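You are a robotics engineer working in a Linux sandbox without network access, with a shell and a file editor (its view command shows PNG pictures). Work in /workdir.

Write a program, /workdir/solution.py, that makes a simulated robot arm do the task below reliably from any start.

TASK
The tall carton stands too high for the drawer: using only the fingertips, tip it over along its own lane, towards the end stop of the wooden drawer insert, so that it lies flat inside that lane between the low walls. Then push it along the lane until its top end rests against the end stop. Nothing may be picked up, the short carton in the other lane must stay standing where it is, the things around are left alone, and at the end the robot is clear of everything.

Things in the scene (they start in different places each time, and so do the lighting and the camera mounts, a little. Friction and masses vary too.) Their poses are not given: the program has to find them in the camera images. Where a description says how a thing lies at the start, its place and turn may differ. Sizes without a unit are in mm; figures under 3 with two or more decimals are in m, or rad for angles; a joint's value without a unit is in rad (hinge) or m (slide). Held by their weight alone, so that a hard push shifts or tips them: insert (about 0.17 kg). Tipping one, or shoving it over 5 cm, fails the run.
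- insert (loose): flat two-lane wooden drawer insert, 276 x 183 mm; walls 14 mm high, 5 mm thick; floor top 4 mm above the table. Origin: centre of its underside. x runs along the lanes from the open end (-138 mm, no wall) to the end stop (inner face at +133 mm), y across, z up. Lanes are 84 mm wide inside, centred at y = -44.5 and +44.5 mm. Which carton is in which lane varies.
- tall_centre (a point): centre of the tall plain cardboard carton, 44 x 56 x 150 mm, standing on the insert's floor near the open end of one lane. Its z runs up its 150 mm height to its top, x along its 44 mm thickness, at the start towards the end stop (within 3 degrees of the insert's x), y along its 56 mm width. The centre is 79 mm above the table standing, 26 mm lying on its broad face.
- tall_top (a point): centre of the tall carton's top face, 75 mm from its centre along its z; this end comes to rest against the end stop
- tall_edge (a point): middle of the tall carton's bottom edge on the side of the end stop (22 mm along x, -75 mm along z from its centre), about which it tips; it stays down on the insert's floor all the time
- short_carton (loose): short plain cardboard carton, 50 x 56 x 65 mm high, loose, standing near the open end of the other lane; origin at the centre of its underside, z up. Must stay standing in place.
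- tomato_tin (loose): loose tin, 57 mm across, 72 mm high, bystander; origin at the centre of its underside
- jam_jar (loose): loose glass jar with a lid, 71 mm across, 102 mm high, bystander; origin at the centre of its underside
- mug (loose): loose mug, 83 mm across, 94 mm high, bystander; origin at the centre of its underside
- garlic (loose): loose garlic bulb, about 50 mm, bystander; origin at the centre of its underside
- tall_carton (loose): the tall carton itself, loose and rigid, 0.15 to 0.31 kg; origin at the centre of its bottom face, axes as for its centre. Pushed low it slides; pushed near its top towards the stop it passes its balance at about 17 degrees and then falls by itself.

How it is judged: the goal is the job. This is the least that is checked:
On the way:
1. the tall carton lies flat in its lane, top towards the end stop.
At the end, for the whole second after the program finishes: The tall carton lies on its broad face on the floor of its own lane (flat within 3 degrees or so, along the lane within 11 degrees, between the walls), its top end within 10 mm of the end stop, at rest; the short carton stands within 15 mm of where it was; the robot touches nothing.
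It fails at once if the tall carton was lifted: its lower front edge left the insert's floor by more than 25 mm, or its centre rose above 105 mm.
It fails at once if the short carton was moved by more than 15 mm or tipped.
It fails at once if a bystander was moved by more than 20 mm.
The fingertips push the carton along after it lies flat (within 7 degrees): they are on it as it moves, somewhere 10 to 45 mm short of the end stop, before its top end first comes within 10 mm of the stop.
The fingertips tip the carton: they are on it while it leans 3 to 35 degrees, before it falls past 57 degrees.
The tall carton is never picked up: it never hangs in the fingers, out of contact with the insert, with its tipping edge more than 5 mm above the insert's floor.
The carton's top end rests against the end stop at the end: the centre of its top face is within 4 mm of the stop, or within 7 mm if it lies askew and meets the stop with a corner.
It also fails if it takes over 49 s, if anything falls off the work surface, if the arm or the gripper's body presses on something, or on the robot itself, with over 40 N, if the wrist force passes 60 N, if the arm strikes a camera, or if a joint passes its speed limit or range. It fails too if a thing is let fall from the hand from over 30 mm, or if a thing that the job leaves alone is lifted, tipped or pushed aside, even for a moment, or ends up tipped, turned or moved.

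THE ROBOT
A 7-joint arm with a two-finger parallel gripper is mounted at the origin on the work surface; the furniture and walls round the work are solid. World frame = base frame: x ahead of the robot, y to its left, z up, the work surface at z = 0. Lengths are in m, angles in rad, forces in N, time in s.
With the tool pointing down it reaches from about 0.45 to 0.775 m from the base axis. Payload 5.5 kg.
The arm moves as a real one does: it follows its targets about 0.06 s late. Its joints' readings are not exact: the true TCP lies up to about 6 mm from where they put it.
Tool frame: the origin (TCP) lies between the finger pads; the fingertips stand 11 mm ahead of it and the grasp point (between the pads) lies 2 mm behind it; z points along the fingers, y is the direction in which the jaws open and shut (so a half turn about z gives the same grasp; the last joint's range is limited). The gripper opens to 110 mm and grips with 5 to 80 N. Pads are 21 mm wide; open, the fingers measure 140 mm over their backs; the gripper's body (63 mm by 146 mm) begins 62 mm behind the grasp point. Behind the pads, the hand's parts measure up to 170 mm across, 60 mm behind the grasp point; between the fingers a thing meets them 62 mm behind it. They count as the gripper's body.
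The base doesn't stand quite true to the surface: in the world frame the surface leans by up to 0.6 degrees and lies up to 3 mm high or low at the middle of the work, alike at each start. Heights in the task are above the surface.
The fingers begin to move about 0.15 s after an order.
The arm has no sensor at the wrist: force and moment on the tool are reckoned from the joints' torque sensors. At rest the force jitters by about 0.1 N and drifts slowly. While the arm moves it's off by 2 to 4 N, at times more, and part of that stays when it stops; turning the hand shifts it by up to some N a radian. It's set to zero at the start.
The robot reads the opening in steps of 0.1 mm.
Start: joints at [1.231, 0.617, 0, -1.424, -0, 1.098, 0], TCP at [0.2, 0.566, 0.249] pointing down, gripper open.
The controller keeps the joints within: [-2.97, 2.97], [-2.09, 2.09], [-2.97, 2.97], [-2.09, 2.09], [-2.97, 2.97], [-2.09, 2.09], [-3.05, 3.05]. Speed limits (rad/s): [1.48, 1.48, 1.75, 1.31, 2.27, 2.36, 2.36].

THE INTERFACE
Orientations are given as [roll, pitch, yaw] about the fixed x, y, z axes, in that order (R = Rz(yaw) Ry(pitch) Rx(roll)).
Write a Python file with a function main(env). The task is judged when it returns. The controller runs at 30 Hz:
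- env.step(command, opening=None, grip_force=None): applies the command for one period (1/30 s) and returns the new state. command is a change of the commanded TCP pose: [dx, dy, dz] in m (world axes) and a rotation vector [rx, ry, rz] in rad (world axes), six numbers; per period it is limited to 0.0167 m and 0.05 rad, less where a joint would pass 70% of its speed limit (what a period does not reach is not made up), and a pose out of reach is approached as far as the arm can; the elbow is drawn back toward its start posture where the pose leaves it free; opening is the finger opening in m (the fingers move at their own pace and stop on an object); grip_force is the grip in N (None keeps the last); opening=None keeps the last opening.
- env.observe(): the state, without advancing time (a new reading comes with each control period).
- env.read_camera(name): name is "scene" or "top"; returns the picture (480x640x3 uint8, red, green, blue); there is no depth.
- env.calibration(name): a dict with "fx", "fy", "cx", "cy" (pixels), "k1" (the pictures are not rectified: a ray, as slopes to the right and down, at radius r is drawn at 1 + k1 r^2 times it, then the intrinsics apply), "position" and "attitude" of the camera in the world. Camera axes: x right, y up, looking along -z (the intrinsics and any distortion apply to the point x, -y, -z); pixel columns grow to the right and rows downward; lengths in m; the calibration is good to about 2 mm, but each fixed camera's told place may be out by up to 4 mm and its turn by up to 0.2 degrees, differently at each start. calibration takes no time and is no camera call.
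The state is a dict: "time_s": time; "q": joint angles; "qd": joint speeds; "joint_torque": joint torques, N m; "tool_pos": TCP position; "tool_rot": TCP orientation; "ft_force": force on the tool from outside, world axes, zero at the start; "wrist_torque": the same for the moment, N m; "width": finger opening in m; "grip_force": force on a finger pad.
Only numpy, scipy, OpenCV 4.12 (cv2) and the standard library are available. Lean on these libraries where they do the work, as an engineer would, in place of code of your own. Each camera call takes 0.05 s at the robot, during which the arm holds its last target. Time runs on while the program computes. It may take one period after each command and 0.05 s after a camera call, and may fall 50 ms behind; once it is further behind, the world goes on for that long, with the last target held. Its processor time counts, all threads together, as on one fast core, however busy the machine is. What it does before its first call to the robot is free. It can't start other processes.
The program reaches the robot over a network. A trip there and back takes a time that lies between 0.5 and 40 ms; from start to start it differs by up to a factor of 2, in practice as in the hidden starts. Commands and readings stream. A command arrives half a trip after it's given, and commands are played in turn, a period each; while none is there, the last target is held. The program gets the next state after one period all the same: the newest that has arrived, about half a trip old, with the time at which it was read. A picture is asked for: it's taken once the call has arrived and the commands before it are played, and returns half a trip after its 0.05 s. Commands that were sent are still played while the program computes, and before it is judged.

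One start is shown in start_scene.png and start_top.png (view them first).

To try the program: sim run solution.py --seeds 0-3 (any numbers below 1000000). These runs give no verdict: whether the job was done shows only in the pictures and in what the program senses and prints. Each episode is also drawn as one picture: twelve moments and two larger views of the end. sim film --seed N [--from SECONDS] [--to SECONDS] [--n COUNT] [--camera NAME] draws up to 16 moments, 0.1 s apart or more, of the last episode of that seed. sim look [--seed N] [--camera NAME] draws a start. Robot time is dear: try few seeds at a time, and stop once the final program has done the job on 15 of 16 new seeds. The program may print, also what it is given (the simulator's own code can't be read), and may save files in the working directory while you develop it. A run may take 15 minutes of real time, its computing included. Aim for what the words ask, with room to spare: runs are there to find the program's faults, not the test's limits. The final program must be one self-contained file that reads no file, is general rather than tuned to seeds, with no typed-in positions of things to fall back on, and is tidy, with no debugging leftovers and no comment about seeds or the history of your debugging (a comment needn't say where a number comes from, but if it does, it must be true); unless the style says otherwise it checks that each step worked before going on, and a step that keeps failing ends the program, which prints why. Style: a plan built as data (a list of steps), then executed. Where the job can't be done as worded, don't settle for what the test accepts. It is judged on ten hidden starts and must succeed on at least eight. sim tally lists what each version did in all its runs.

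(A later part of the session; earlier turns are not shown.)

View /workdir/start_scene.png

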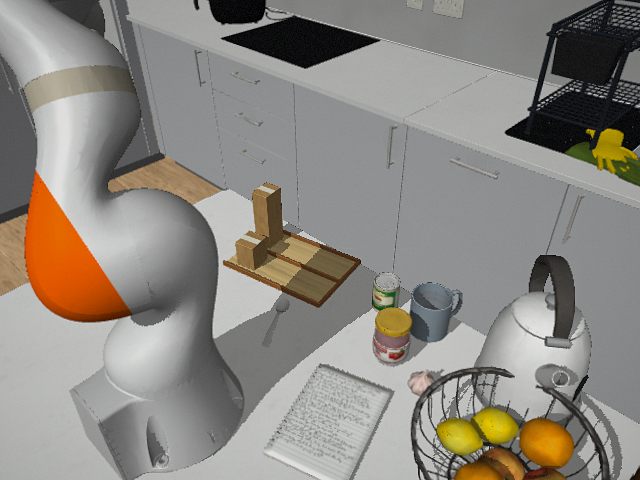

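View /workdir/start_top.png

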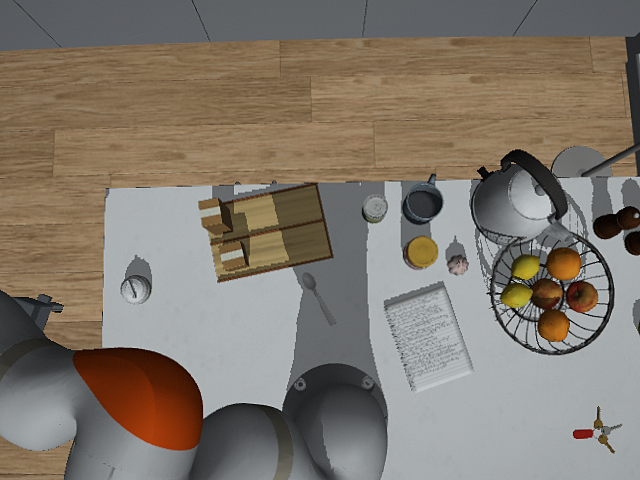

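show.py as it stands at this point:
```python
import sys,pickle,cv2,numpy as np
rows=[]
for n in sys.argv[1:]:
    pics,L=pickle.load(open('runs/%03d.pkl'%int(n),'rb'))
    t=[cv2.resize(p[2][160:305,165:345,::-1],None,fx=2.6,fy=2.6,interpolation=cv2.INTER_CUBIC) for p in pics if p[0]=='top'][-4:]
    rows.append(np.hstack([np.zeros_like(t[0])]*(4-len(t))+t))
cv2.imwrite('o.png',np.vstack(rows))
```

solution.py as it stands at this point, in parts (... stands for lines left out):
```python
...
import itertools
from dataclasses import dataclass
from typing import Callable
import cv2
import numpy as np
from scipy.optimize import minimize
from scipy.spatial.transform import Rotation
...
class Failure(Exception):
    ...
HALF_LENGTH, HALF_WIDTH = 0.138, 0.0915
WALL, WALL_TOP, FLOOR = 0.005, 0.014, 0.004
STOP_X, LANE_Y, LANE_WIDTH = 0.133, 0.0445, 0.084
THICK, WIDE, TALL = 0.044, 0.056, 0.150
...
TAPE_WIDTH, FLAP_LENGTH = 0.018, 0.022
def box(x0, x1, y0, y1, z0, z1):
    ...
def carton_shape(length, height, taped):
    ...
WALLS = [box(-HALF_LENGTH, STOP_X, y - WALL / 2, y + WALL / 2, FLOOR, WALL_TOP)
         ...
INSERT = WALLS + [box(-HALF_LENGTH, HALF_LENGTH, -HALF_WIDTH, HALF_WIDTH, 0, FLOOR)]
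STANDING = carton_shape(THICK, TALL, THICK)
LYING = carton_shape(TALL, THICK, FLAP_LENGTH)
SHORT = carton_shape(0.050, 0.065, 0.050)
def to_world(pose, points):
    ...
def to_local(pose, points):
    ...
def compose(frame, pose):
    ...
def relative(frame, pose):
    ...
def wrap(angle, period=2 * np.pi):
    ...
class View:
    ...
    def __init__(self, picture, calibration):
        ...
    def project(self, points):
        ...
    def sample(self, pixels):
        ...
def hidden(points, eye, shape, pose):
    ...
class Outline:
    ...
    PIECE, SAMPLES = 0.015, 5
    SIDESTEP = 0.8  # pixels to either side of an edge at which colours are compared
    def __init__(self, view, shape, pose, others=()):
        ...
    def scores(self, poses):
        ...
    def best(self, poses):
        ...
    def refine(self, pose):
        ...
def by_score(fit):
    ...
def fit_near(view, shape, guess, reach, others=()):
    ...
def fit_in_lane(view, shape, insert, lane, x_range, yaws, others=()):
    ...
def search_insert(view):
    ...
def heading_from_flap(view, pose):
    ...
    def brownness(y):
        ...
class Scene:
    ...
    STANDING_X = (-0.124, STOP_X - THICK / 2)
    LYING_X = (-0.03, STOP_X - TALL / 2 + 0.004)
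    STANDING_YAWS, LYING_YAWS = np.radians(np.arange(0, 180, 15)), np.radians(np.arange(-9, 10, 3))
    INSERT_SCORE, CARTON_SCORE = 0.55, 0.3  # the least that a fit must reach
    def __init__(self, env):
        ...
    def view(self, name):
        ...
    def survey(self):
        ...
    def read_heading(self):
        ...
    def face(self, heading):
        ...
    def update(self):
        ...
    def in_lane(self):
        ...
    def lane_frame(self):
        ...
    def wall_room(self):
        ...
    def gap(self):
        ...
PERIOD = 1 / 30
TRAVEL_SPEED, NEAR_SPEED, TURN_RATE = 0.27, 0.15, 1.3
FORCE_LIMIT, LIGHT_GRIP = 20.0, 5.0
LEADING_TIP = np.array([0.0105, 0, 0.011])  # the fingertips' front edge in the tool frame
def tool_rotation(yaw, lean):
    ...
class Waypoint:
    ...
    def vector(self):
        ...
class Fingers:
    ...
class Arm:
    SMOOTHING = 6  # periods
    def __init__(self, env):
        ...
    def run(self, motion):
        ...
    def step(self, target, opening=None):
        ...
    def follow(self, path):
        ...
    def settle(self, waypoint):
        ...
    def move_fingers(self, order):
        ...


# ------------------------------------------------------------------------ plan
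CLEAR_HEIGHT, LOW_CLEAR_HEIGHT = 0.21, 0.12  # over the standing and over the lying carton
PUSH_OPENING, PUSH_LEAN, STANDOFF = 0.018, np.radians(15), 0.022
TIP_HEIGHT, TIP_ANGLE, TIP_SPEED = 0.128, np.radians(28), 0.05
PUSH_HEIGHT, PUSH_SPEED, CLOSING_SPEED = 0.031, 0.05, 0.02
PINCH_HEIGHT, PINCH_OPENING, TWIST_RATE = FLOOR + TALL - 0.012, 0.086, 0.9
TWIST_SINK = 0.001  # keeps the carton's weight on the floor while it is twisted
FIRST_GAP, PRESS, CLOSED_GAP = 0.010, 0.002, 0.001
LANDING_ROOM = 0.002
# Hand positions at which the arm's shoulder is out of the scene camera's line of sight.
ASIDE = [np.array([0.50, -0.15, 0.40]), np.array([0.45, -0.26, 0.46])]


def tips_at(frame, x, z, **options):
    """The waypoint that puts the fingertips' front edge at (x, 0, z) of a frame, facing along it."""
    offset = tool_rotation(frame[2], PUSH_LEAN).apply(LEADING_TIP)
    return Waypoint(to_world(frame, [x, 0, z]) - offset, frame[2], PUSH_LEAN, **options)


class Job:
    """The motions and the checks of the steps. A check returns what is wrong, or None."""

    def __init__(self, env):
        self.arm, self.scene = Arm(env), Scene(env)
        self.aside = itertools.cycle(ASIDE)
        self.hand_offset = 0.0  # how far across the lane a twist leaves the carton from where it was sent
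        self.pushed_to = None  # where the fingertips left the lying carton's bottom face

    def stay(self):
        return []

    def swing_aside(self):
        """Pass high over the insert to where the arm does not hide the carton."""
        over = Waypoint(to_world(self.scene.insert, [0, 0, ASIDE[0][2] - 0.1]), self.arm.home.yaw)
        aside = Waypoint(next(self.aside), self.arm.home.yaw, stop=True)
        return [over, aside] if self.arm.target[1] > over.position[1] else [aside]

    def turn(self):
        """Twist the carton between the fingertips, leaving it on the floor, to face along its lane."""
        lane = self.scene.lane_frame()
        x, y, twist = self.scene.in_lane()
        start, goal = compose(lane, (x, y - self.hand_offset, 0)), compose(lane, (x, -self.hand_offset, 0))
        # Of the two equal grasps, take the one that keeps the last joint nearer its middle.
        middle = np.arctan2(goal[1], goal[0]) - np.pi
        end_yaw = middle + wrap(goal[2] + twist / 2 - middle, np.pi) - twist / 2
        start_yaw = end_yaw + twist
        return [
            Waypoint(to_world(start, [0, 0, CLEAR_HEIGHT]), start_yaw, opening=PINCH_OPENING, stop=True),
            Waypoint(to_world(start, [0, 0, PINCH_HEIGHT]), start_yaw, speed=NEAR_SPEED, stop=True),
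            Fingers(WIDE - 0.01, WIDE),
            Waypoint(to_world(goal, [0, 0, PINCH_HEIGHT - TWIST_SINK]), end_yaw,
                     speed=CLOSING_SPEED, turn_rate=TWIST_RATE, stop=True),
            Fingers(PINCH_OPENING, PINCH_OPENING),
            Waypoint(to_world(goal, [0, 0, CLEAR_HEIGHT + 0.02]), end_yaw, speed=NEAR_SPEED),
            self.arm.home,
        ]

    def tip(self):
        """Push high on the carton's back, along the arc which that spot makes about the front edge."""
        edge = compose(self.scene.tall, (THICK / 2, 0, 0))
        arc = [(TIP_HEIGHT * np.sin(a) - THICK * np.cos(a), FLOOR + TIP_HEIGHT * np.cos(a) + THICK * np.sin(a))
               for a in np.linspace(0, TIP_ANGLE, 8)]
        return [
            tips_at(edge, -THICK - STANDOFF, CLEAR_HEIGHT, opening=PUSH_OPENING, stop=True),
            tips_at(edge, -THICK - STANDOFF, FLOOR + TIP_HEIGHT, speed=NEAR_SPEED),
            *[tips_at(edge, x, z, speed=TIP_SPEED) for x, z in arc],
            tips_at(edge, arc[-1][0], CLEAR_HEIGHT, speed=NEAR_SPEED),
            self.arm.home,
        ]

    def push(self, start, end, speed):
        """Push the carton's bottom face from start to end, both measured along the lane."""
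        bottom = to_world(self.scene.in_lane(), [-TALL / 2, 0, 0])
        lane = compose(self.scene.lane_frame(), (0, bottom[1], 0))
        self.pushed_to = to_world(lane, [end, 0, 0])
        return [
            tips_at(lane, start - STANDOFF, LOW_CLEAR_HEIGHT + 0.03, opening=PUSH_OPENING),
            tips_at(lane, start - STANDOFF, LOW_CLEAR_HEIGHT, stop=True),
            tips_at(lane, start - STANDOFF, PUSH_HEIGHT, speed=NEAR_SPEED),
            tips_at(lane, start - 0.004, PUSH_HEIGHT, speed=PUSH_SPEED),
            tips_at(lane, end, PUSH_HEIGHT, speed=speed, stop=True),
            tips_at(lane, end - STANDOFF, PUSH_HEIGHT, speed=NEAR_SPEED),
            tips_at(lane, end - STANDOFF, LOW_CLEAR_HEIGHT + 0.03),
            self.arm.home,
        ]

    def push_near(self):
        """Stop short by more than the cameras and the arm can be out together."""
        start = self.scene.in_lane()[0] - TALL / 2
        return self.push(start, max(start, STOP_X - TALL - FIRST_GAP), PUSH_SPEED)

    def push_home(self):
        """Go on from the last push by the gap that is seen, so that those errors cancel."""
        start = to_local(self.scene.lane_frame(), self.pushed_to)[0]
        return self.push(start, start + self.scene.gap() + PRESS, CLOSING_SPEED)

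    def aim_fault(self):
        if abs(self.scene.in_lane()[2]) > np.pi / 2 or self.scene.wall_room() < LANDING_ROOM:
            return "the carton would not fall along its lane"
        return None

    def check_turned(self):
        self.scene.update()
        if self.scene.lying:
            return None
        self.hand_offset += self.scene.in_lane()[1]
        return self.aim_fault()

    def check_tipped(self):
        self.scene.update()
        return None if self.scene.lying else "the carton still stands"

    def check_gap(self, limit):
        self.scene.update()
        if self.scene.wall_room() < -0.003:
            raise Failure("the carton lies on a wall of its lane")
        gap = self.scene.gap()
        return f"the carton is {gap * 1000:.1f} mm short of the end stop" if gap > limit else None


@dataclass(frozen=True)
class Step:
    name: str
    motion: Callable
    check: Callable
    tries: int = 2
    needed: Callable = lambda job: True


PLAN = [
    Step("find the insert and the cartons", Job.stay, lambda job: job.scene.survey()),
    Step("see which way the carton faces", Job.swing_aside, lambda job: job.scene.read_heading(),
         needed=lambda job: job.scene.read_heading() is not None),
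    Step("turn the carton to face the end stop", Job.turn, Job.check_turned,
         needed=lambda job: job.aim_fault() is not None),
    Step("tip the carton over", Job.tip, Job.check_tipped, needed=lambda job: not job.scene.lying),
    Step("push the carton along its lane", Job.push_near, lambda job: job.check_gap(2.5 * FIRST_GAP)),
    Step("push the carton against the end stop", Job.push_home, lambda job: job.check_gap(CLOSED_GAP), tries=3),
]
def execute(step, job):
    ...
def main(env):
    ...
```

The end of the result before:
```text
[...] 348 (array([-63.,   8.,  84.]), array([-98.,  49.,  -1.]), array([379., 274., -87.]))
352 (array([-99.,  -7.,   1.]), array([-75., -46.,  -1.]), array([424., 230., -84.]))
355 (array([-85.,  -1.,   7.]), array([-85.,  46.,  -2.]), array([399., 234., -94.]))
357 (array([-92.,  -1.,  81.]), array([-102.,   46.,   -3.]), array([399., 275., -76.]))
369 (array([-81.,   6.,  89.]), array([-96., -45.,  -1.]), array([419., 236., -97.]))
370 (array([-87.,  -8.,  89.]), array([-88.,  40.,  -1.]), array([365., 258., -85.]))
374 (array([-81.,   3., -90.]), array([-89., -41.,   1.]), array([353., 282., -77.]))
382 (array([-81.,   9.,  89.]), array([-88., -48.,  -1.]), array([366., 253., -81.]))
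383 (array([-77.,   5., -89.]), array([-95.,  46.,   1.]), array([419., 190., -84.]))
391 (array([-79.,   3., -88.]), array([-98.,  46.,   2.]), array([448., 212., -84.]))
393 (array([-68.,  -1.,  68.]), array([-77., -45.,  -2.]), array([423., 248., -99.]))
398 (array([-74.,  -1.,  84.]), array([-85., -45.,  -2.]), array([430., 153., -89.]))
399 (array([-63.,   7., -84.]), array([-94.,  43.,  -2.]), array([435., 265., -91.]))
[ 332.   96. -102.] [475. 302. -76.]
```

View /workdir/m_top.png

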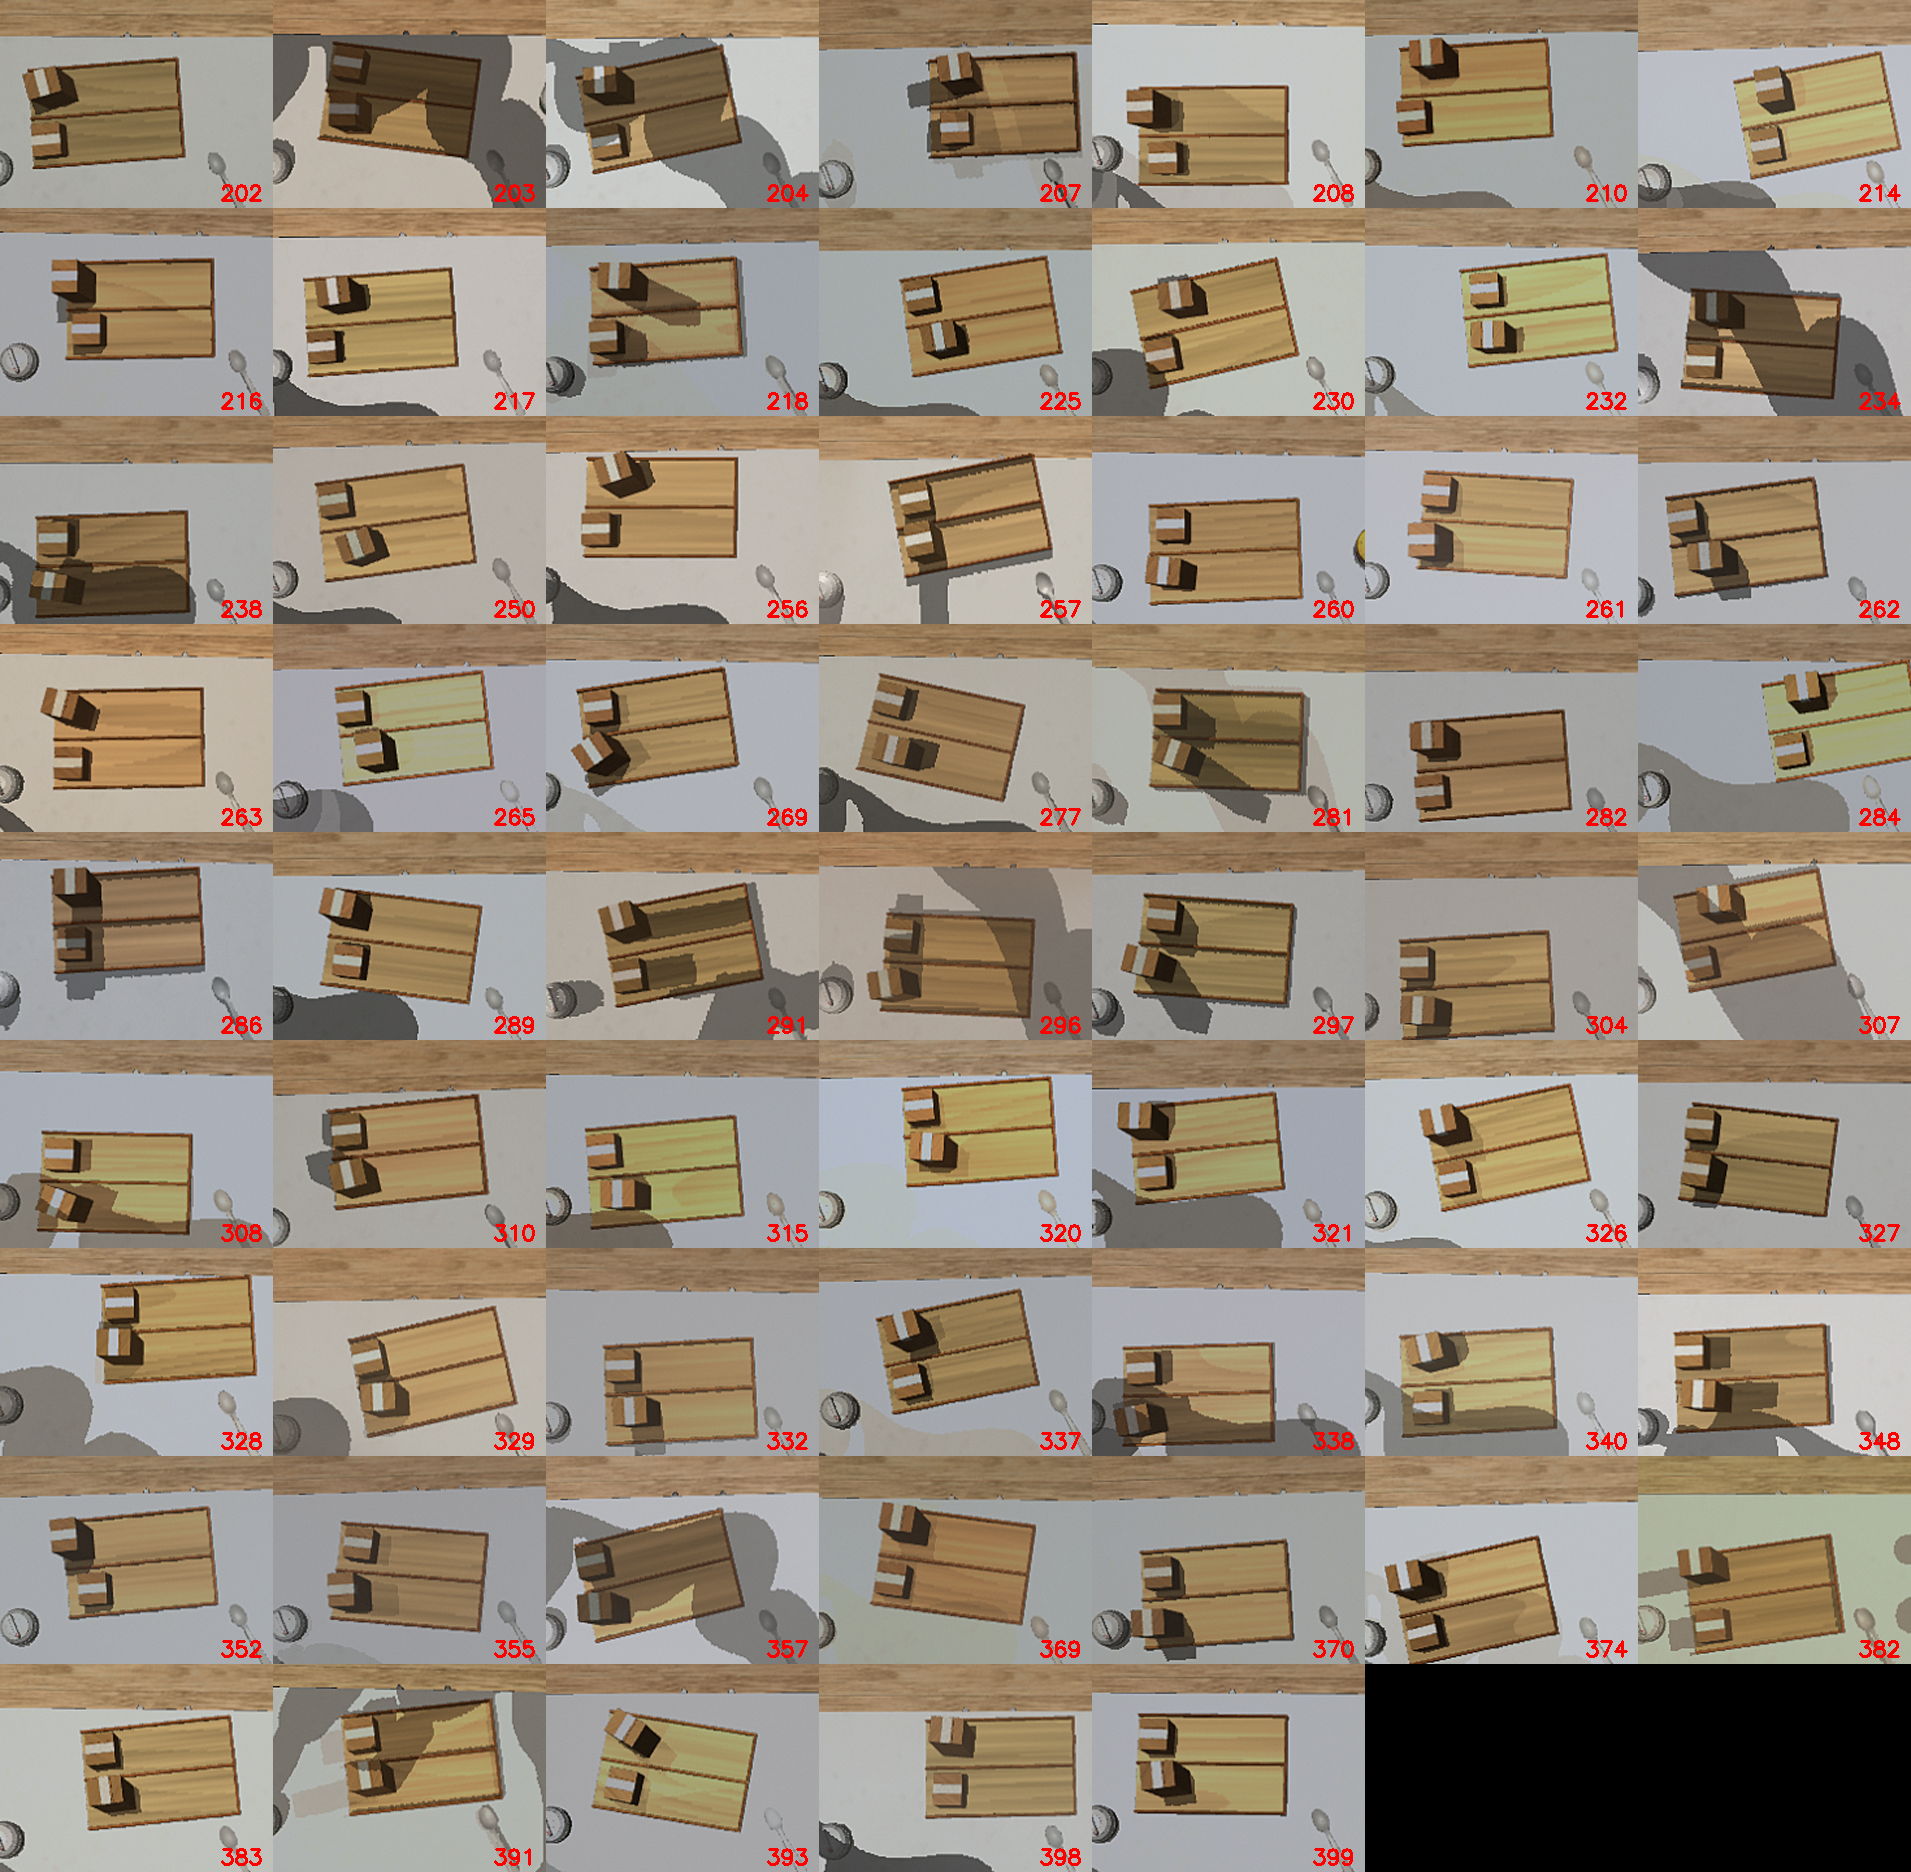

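```bash
cd /workdir; python3 - <<'E'
s=open('solution.py').read()
def rep(a,b):
    global s
    assert s.count(a)==1,a
    s=s.replace(a,b)
a=s.index('    def turn('); b=s.index('    def tip(')
s=s[:a]+'''    def line_up(self):
        """Twist and slide the standing carton between the fingertips until it can fall along its lane."""
        x, y, twist = self.scene.in_lane()
        stages = [(x, y, twist), (x, 0, 0)]
        if x > TIPPING_X + 0.005:
            # With the jaws along the lane, the pads hold the carton upright as it slides.
            quarter = np.copysign(np.pi / 2, twist)
            stages[1:] = [(x, 0, quarter), (TIPPING_X, 0, quarter), (TIPPING_X, 0, 0)]
        poses = np.array([compose(self.scene.lane_frame(), stage) for stage in np.subtract(stages, [0, self.hand_offset, 0])])
        # Of the two equal grasps, take the one that keeps the last joint nearer its middle.
        joint_middle = np.arctan2(poses[0, 1], poses[0, 0]) - np.pi
        mean_yaw = (poses[:, 2].min() + poses[:, 2].max()) / 2
        poses[:, 2] += np.pi * np.round((joint_middle - mean_yaw) / np.pi)

        def hand_at(pose, z, **options):
            return Waypoint(to_world(pose, [0, 0, z]), pose[2], **options)

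        heights = PINCH_HEIGHT - np.linspace(0, PINCH_SINK, len(poses))
        return [
            hand_at(poses[0], CLEAR_HEIGHT, opening=PINCH_OPENING, stop=True),
            hand_at(poses[0], PINCH_HEIGHT, speed=NEAR_SPEED, stop=True),
            Fingers(WIDE - 0.01, WIDE),
            *[hand_at(pose, z, speed=SLIDE_SPEED, turn_rate=TWIST_RATE, stop=True)
              for pose, z in zip(poses[1:], heights[1:])],
            Fingers(PINCH_OPENING, PINCH_OPENING),
            hand_at(poses[-1], CLEAR_HEIGHT + 0.02, speed=NEAR_SPEED),
            self.arm.home,
        ]

'''+s[b:]
rep('''PINCH_HEIGHT, PINCH_OPENING, TWIST_RATE = FLOOR + TALL - 0.012, 0.086, 0.9
TWIST_SINK = 0.001  # keeps the carton's weight on the floor while it is twisted
''','''PINCH_HEIGHT, PINCH_OPENING, TWIST_RATE, SLIDE_SPEED = FLOOR + TALL - 0.014, 0.086, 1.0, 0.04
PINCH_SINK = 0.001  # keeps the carton down on the floor while it is twisted and slid
TIPPING_X = -0.075  # a carton that stands here falls well short of the end stop
''')
rep('''            return "the carton would not fall along its lane"
''','''            return "the carton would not fall along its lane"
        if self.scene.in_lane()[0] > TIPPING_X + 0.012:
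            return "the carton would fall too near the end stop"
''')
rep('Step("turn the carton to face the end stop", Job.turn, Job.check_turned,','Step("line the carton up with its lane", Job.line_up, Job.check_lined_up,')
rep('def check_turned','def check_lined_up')
open('solution.py','w').write(s)
E
cat solution.py devtail.py > dev.py; for s in 90 68 103; do sim run dev.py --seeds $s; done
cat > fplot.py <<'E'
import pickle,numpy as np,cv2,sys
N=sys.argv[1:];im=np.full((400*len(N),1800,3),255,np.uint8)
for k,n in enumerate(N):
  L=pickle.load(open('runs/%03d.pkl'%int(n),'rb'))[1]
  for t in range(22): cv2.line(im,(t*90,400*k+195),(t*90,400*k+205),(0,0,0))
  for c,col,s in((4,(0,0,255),20),(5,(0,160,0),20),(6,(255,0,0),20),(3,(0,0,0),700),(7,(200,0,200),1500),(14,(150,150,150),60)):
    cv2.polylines(im,[np.c_[L[:,0]*90,200+400*k-L[:,c]*s].astype(np.int32)],False,col)
cv2.imwrite('o2.png',im)
E
python3 fplot.py 2 3 4; python3 show.py 2 3 4
```

View /workdir/o2.png

View /workdir/o.png

```text
seed 90: ran (39.35 s, 3.17 s of it while the program computed)
  peaks (forces smoothed over 0.04 s; joint_speed as a share of its limit): {'wrist_N': 9.09, 'joint_speed': 0.38}
  printed:
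    survey t=0.0 cpu=6.3 ins [404.3 201.2 -78.4] lane 1.0 tall [-24.8   2.4  82.3] stand room -134.6  short 0.0
    read_heading t=0.0 cpu=0.1 ins [404.3 201.2 -78.4] lane 1.0 tall [-24.8   2.4 -97.7] stand room -129.8  short 0.0
    update t=10.7 cpu=3.1 ins [403.  215.2 -75.5] lane 1.0 tall [-64.2   2.9  -4.9] stand room 2.3  short 3.3
    update t=17.5 cpu=2.3 ins [403.1 214.9 -75.6] lane 1.0 tall [110.9  -4.8 -89.7] stand room -134.9  short 3.2
    tip the carton over: the carton still stands
    update t=25.5 cpu=3.2 ins [403.  214.9 -75.6] lane 1.0 tall [29.3 -3.8 -5.4] lying room 3.3 gap 26.4 short 3.2
    update t=31.9 cpu=0.7 ins [403.  214.9 -75.7] lane 1.0 tall [57.9 11.5  1.1] lying room 1.0 gap -0.4 short 3.2
    update t=37.8 cpu=0.7 ins [403.  214.9 -75.7] lane 1.0 tall [57.6 -1.2 -3.2] lying room 8.6 gap -1.0 short 3.2
    Done: the carton lies in its lane against the end stop.
    runs/002.pkl max|q| [1.27 0.88 0.27 1.82 0.32 1.3  1.1 ]
seed 90 drawn, picture: /workdir/pics/film_49_90.png
1 run
seed 68: ran (43.3 s, 3.98 s of it while the program computed)
  peaks (forces smoothed over 0.04 s; joint_speed as a share of its limit): {'wrist_N': 9.25, 'joint_speed': 0.38}
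  printed:
    survey t=0.0 cpu=6.5 ins [423.5 231.8 -86.8] lane 1.0 tall [-61.1  -0.4   7.1] stand room -6.6  short 0.0
    read_heading t=0.0 cpu=0.1 ins [423.5 231.8 -86.8] lane 1.0 tall [ -61.1   -0.4 -172.9] stand room -7.4  short 0.0
    update t=12.1 cpu=3.1 ins [423.2 242.5 -83.8] lane 1.0 tall [-61.    7.2  -3.3] stand room 8.1  short 9.1
    line the carton up with its lane: the carton would fall too near the end stop
    update t=22.5 cpu=3.3 ins [423.9 246.  -83.2] lane 1.0 tall [-69.   -2.6  -1.5] stand room 7.0  short 11.7
    update t=29.3 cpu=2.7 ins [423.9 245.5 -83.3] lane 1.0 tall [27.5 -5.2 -2.7] lying room 5.4 gap 29.2 short 11.5
    update t=35.6 cpu=0.6 ins [424.  245.5 -83.3] lane 1.0 tall [48.6 -2.9 -1.2] lying room 9.6 gap 8.8 short 11.6
    update t=41.8 cpu=0.6 ins [424.1 244.9 -83.5] lane 1.0 tall [59.4 -2.8 -0.6] lying room 10.5 gap -1.7 short 11.1
    Done: the carton lies in its lane against the end stop.
    runs/003.pkl max|q| [1.26 0.95 0.45 1.67 0.3  1.24 1.78]
seed 68 drawn, picture: /workdir/pics/film_50_68.png
1 run
seed 103: ran (6.88 s, 1.22 s of it while the program computed)
  peaks (forces smoothed over 0.04 s; joint_speed as a share of its limit): {'wrist_N': 3.32, 'joint_speed': 0.44}
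  printed:
    survey t=0.0 cpu=5.7 ins [344.7 252.9 -81. ] lane -1.0 tall [-92.5   4.9  93. ] stand room -136.1  short 0.0
    read_heading t=0.0 cpu=0.1 ins [344.7 252.9 -81. ] lane -1.0 tall [-92.5   4.9  93. ] stand room -136.1  short 0.0
    read_heading t=4.6 cpu=0.1 ins [344.7 252.9 -81. ] lane -1.0 tall [-92.5   4.9  93. ] stand room -136.1  short 0.0
    see which way the carton faces: the carton's back cannot be told from its front
    read_heading t=5.5 cpu=0.1 ins [344.7 252.9 -81. ] lane -1.0 tall [-92.5   4.9  93. ] stand room -136.1  short 0.0
    see which way the carton faces: the carton's back cannot be told from its front
    Gave up at 'see which way the carton faces': the carton's back cannot be told from its front.
    runs/004.pkl max|q| [1.23 0.62 0.35 1.91 0.11 1.5  1.83]
seed 103 drawn, picture: /workdir/pics/film_51_103.png
1 run
```

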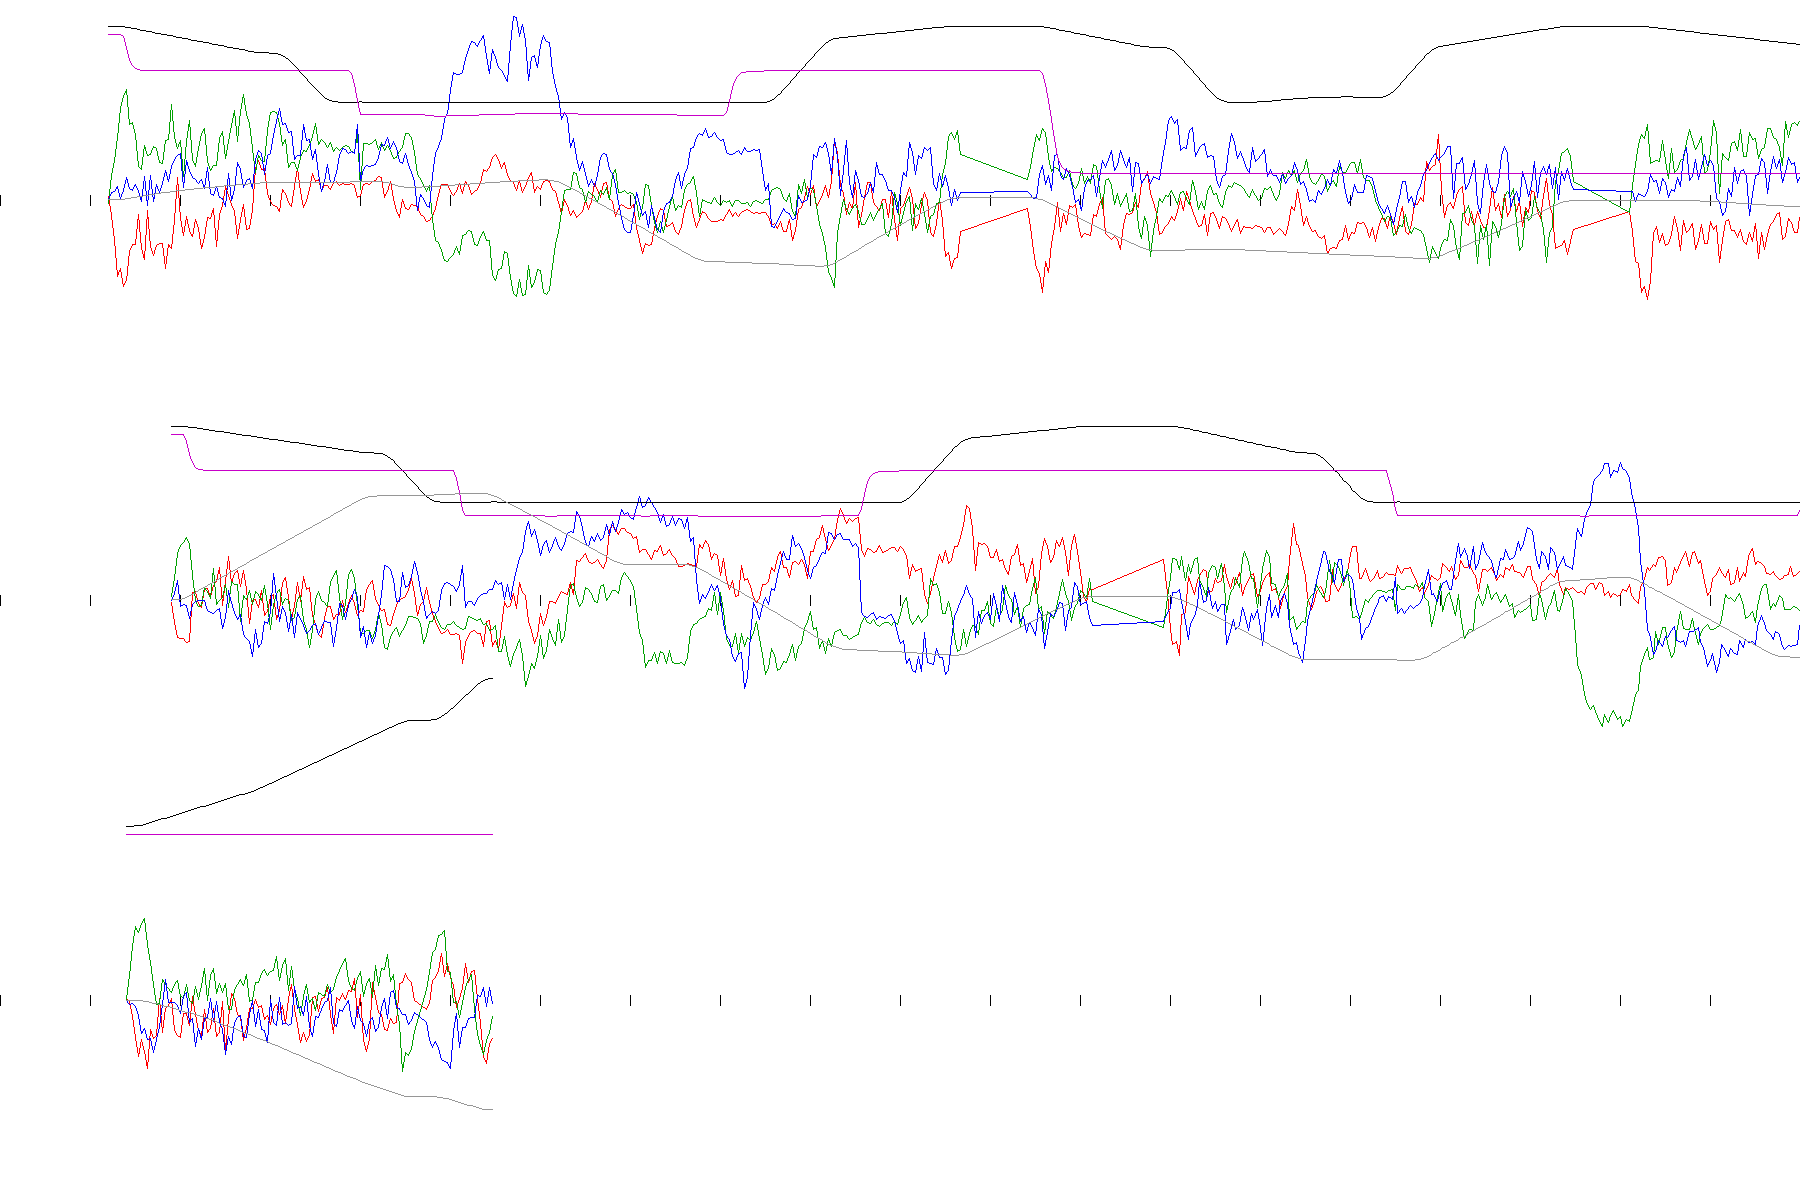

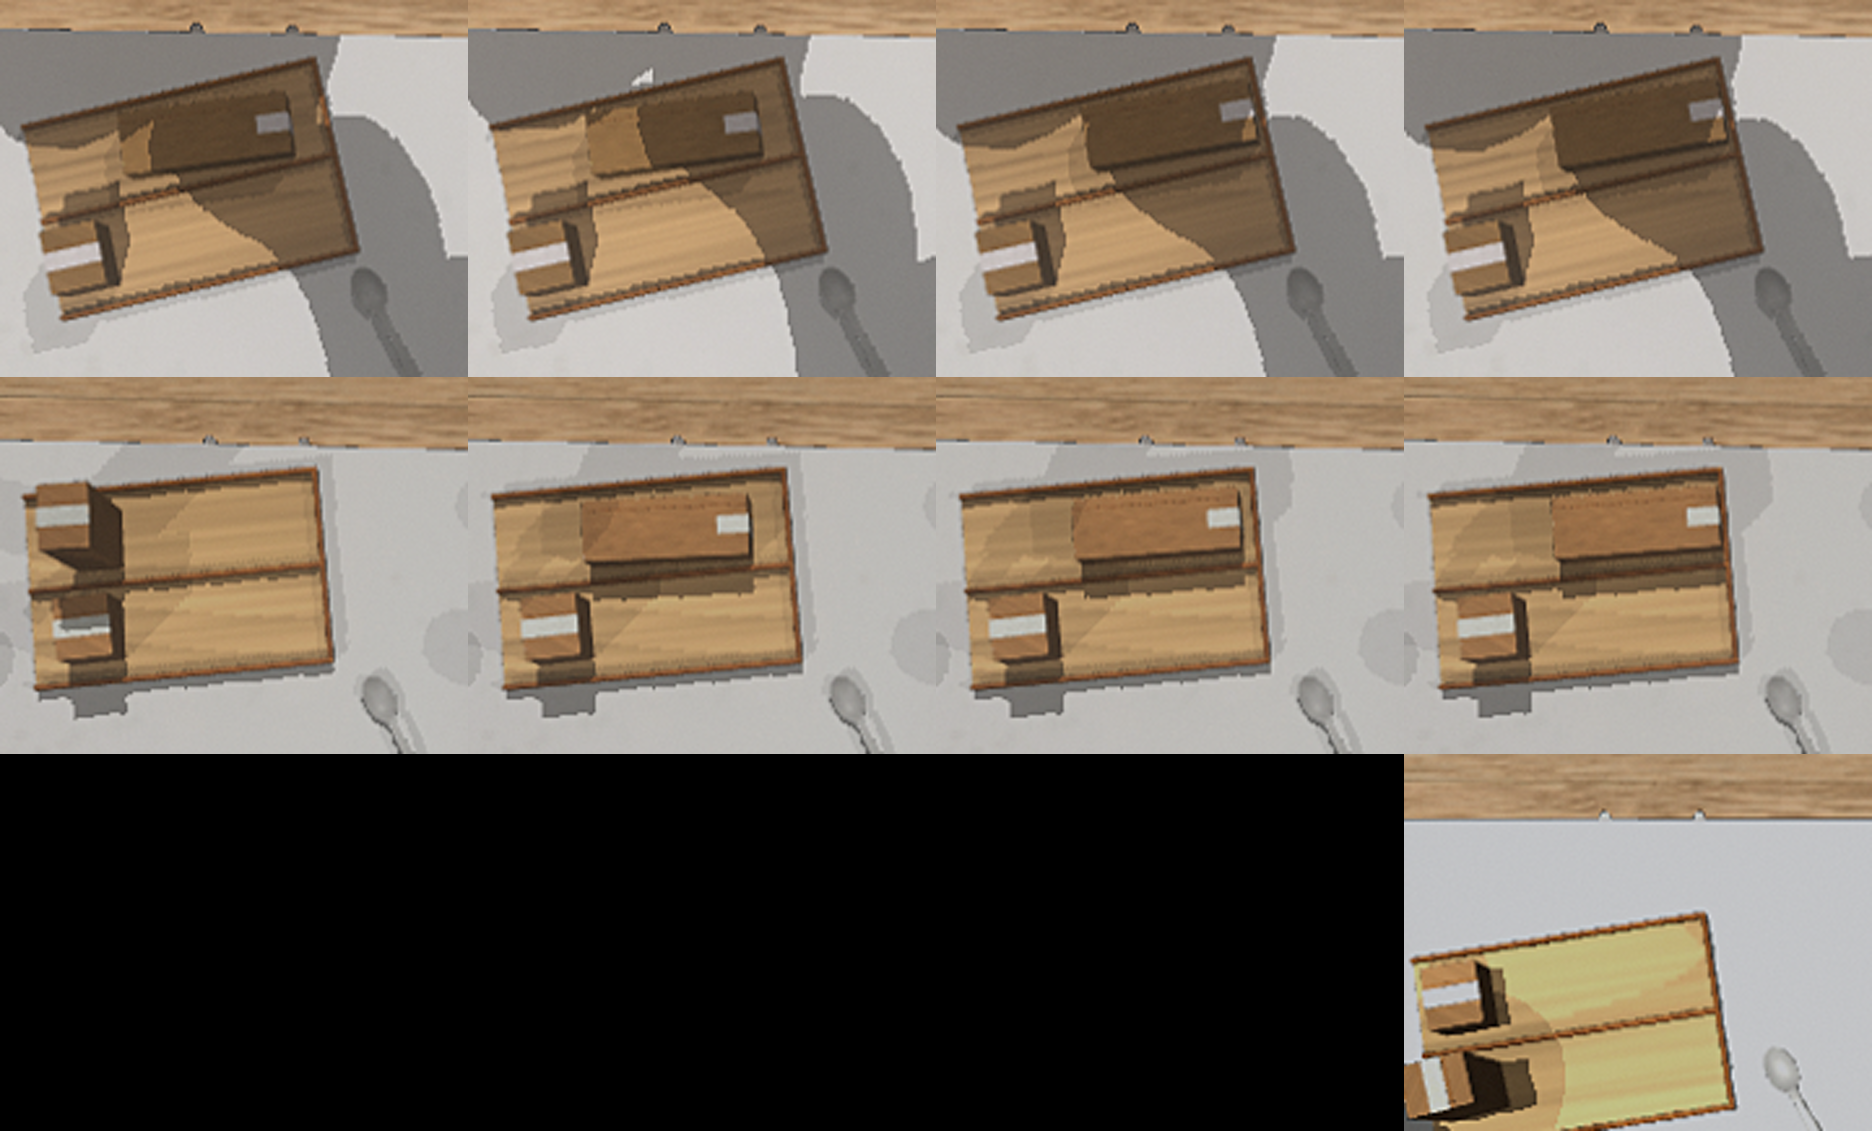

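```bash
cd /workdir; cat > t8.py <<'E'
from solution import *
import pickle
pics,L=pickle.load(open('runs/004.pkl','rb'))
t=[cv2.resize(p[2][150:260,150:260,::-1],None,fx=4,fy=4,interpolation=cv2.INTER_CUBIC) for p in pics if p[0]=='scene']
t.append(cv2.resize(pics[0][2][215:295,145:225,::-1],None,fx=5.5,fy=5.5,interpolation=cv2.INTER_CUBIC))
cv2.imwrite('o.png',np.hstack(t))
np.set_printoptions(precision=1,suppress=True,linewidth=200)
for n,ins,tl in((0,(.4108,.2578,-79.4),(-10.8,5.9,.9)),(1,(.3993,.2587,-78.9),(11.3,-2.1,-.4)),(3,(.4239,.2455,-83.3),(27.5,-5.2,-2.7))):
    pics,L=pickle.load(open('runs/%03d.pkl'%n,'rb'));p=[p for p in pics if p[0]=='top'][-3];v=View(p[2],p[3])
    pose=compose((*ins[:2],np.radians(ins[2])),(tl[0]/1e3,tl[1]/1e3+LANE_Y,np.radians(tl[2])))
    def prof(P): return cv2.remap(p[2][...,2].astype(np.float32),v.project(to_world(pose,P))[None].astype(np.float32),None,cv2.INTER_LINEAR)[0].round().astype(int)
    print('x40..80',prof([[x/1e3,0,.048] for x in range(40,81,2)]));print('y-14..14',prof([[.062,y/1e3,.048] for y in range(-14,15,2)]));print('x-84..-66',prof([[x/1e3,0,.048] for x in range(-84,-65,2)]))
    print('pinch width',np.median(L[(L[:,7]>.05)&(L[:,7]<.06),7]) if n else '')
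E
python3 t8.py
```

View /workdir/o.png

```text
x40..80 [ 68  65  64  97 150 184 177 176 178 179 178 177 177 179 178 179 181 158 102  50  44]
y-14..14 [ 63  62  54 123 172 186 180 177 177 180 186 160 106  55  64]
x-84..-66 [93 93 94 94 81 67 64 66 67 66]
pinch width 
x40..80 [ 53  52  50  70 126 152 149 147 147 148 149 151 151 149 148 150 151 138  92  52  74]
y-14..14 [ 52  50  55  85 135 151 153 151 149 151 156 127  70  48  49]
x-84..-66 [88 89 89 90 79 62 54 55 56 56]
pinch width 0.056172
x40..80 [ 70  68  64  91 164 191 183 181 181 180 181 179 178 179 180 180 183 179 110  61  80]
y-14..14 [ 72  66  85 130 170 186 182 179 181 188 179 141  84  66  69]
x-84..-66 [85 85 87 79 63 65 66 65 64 64]
pinch width 0.056048
```

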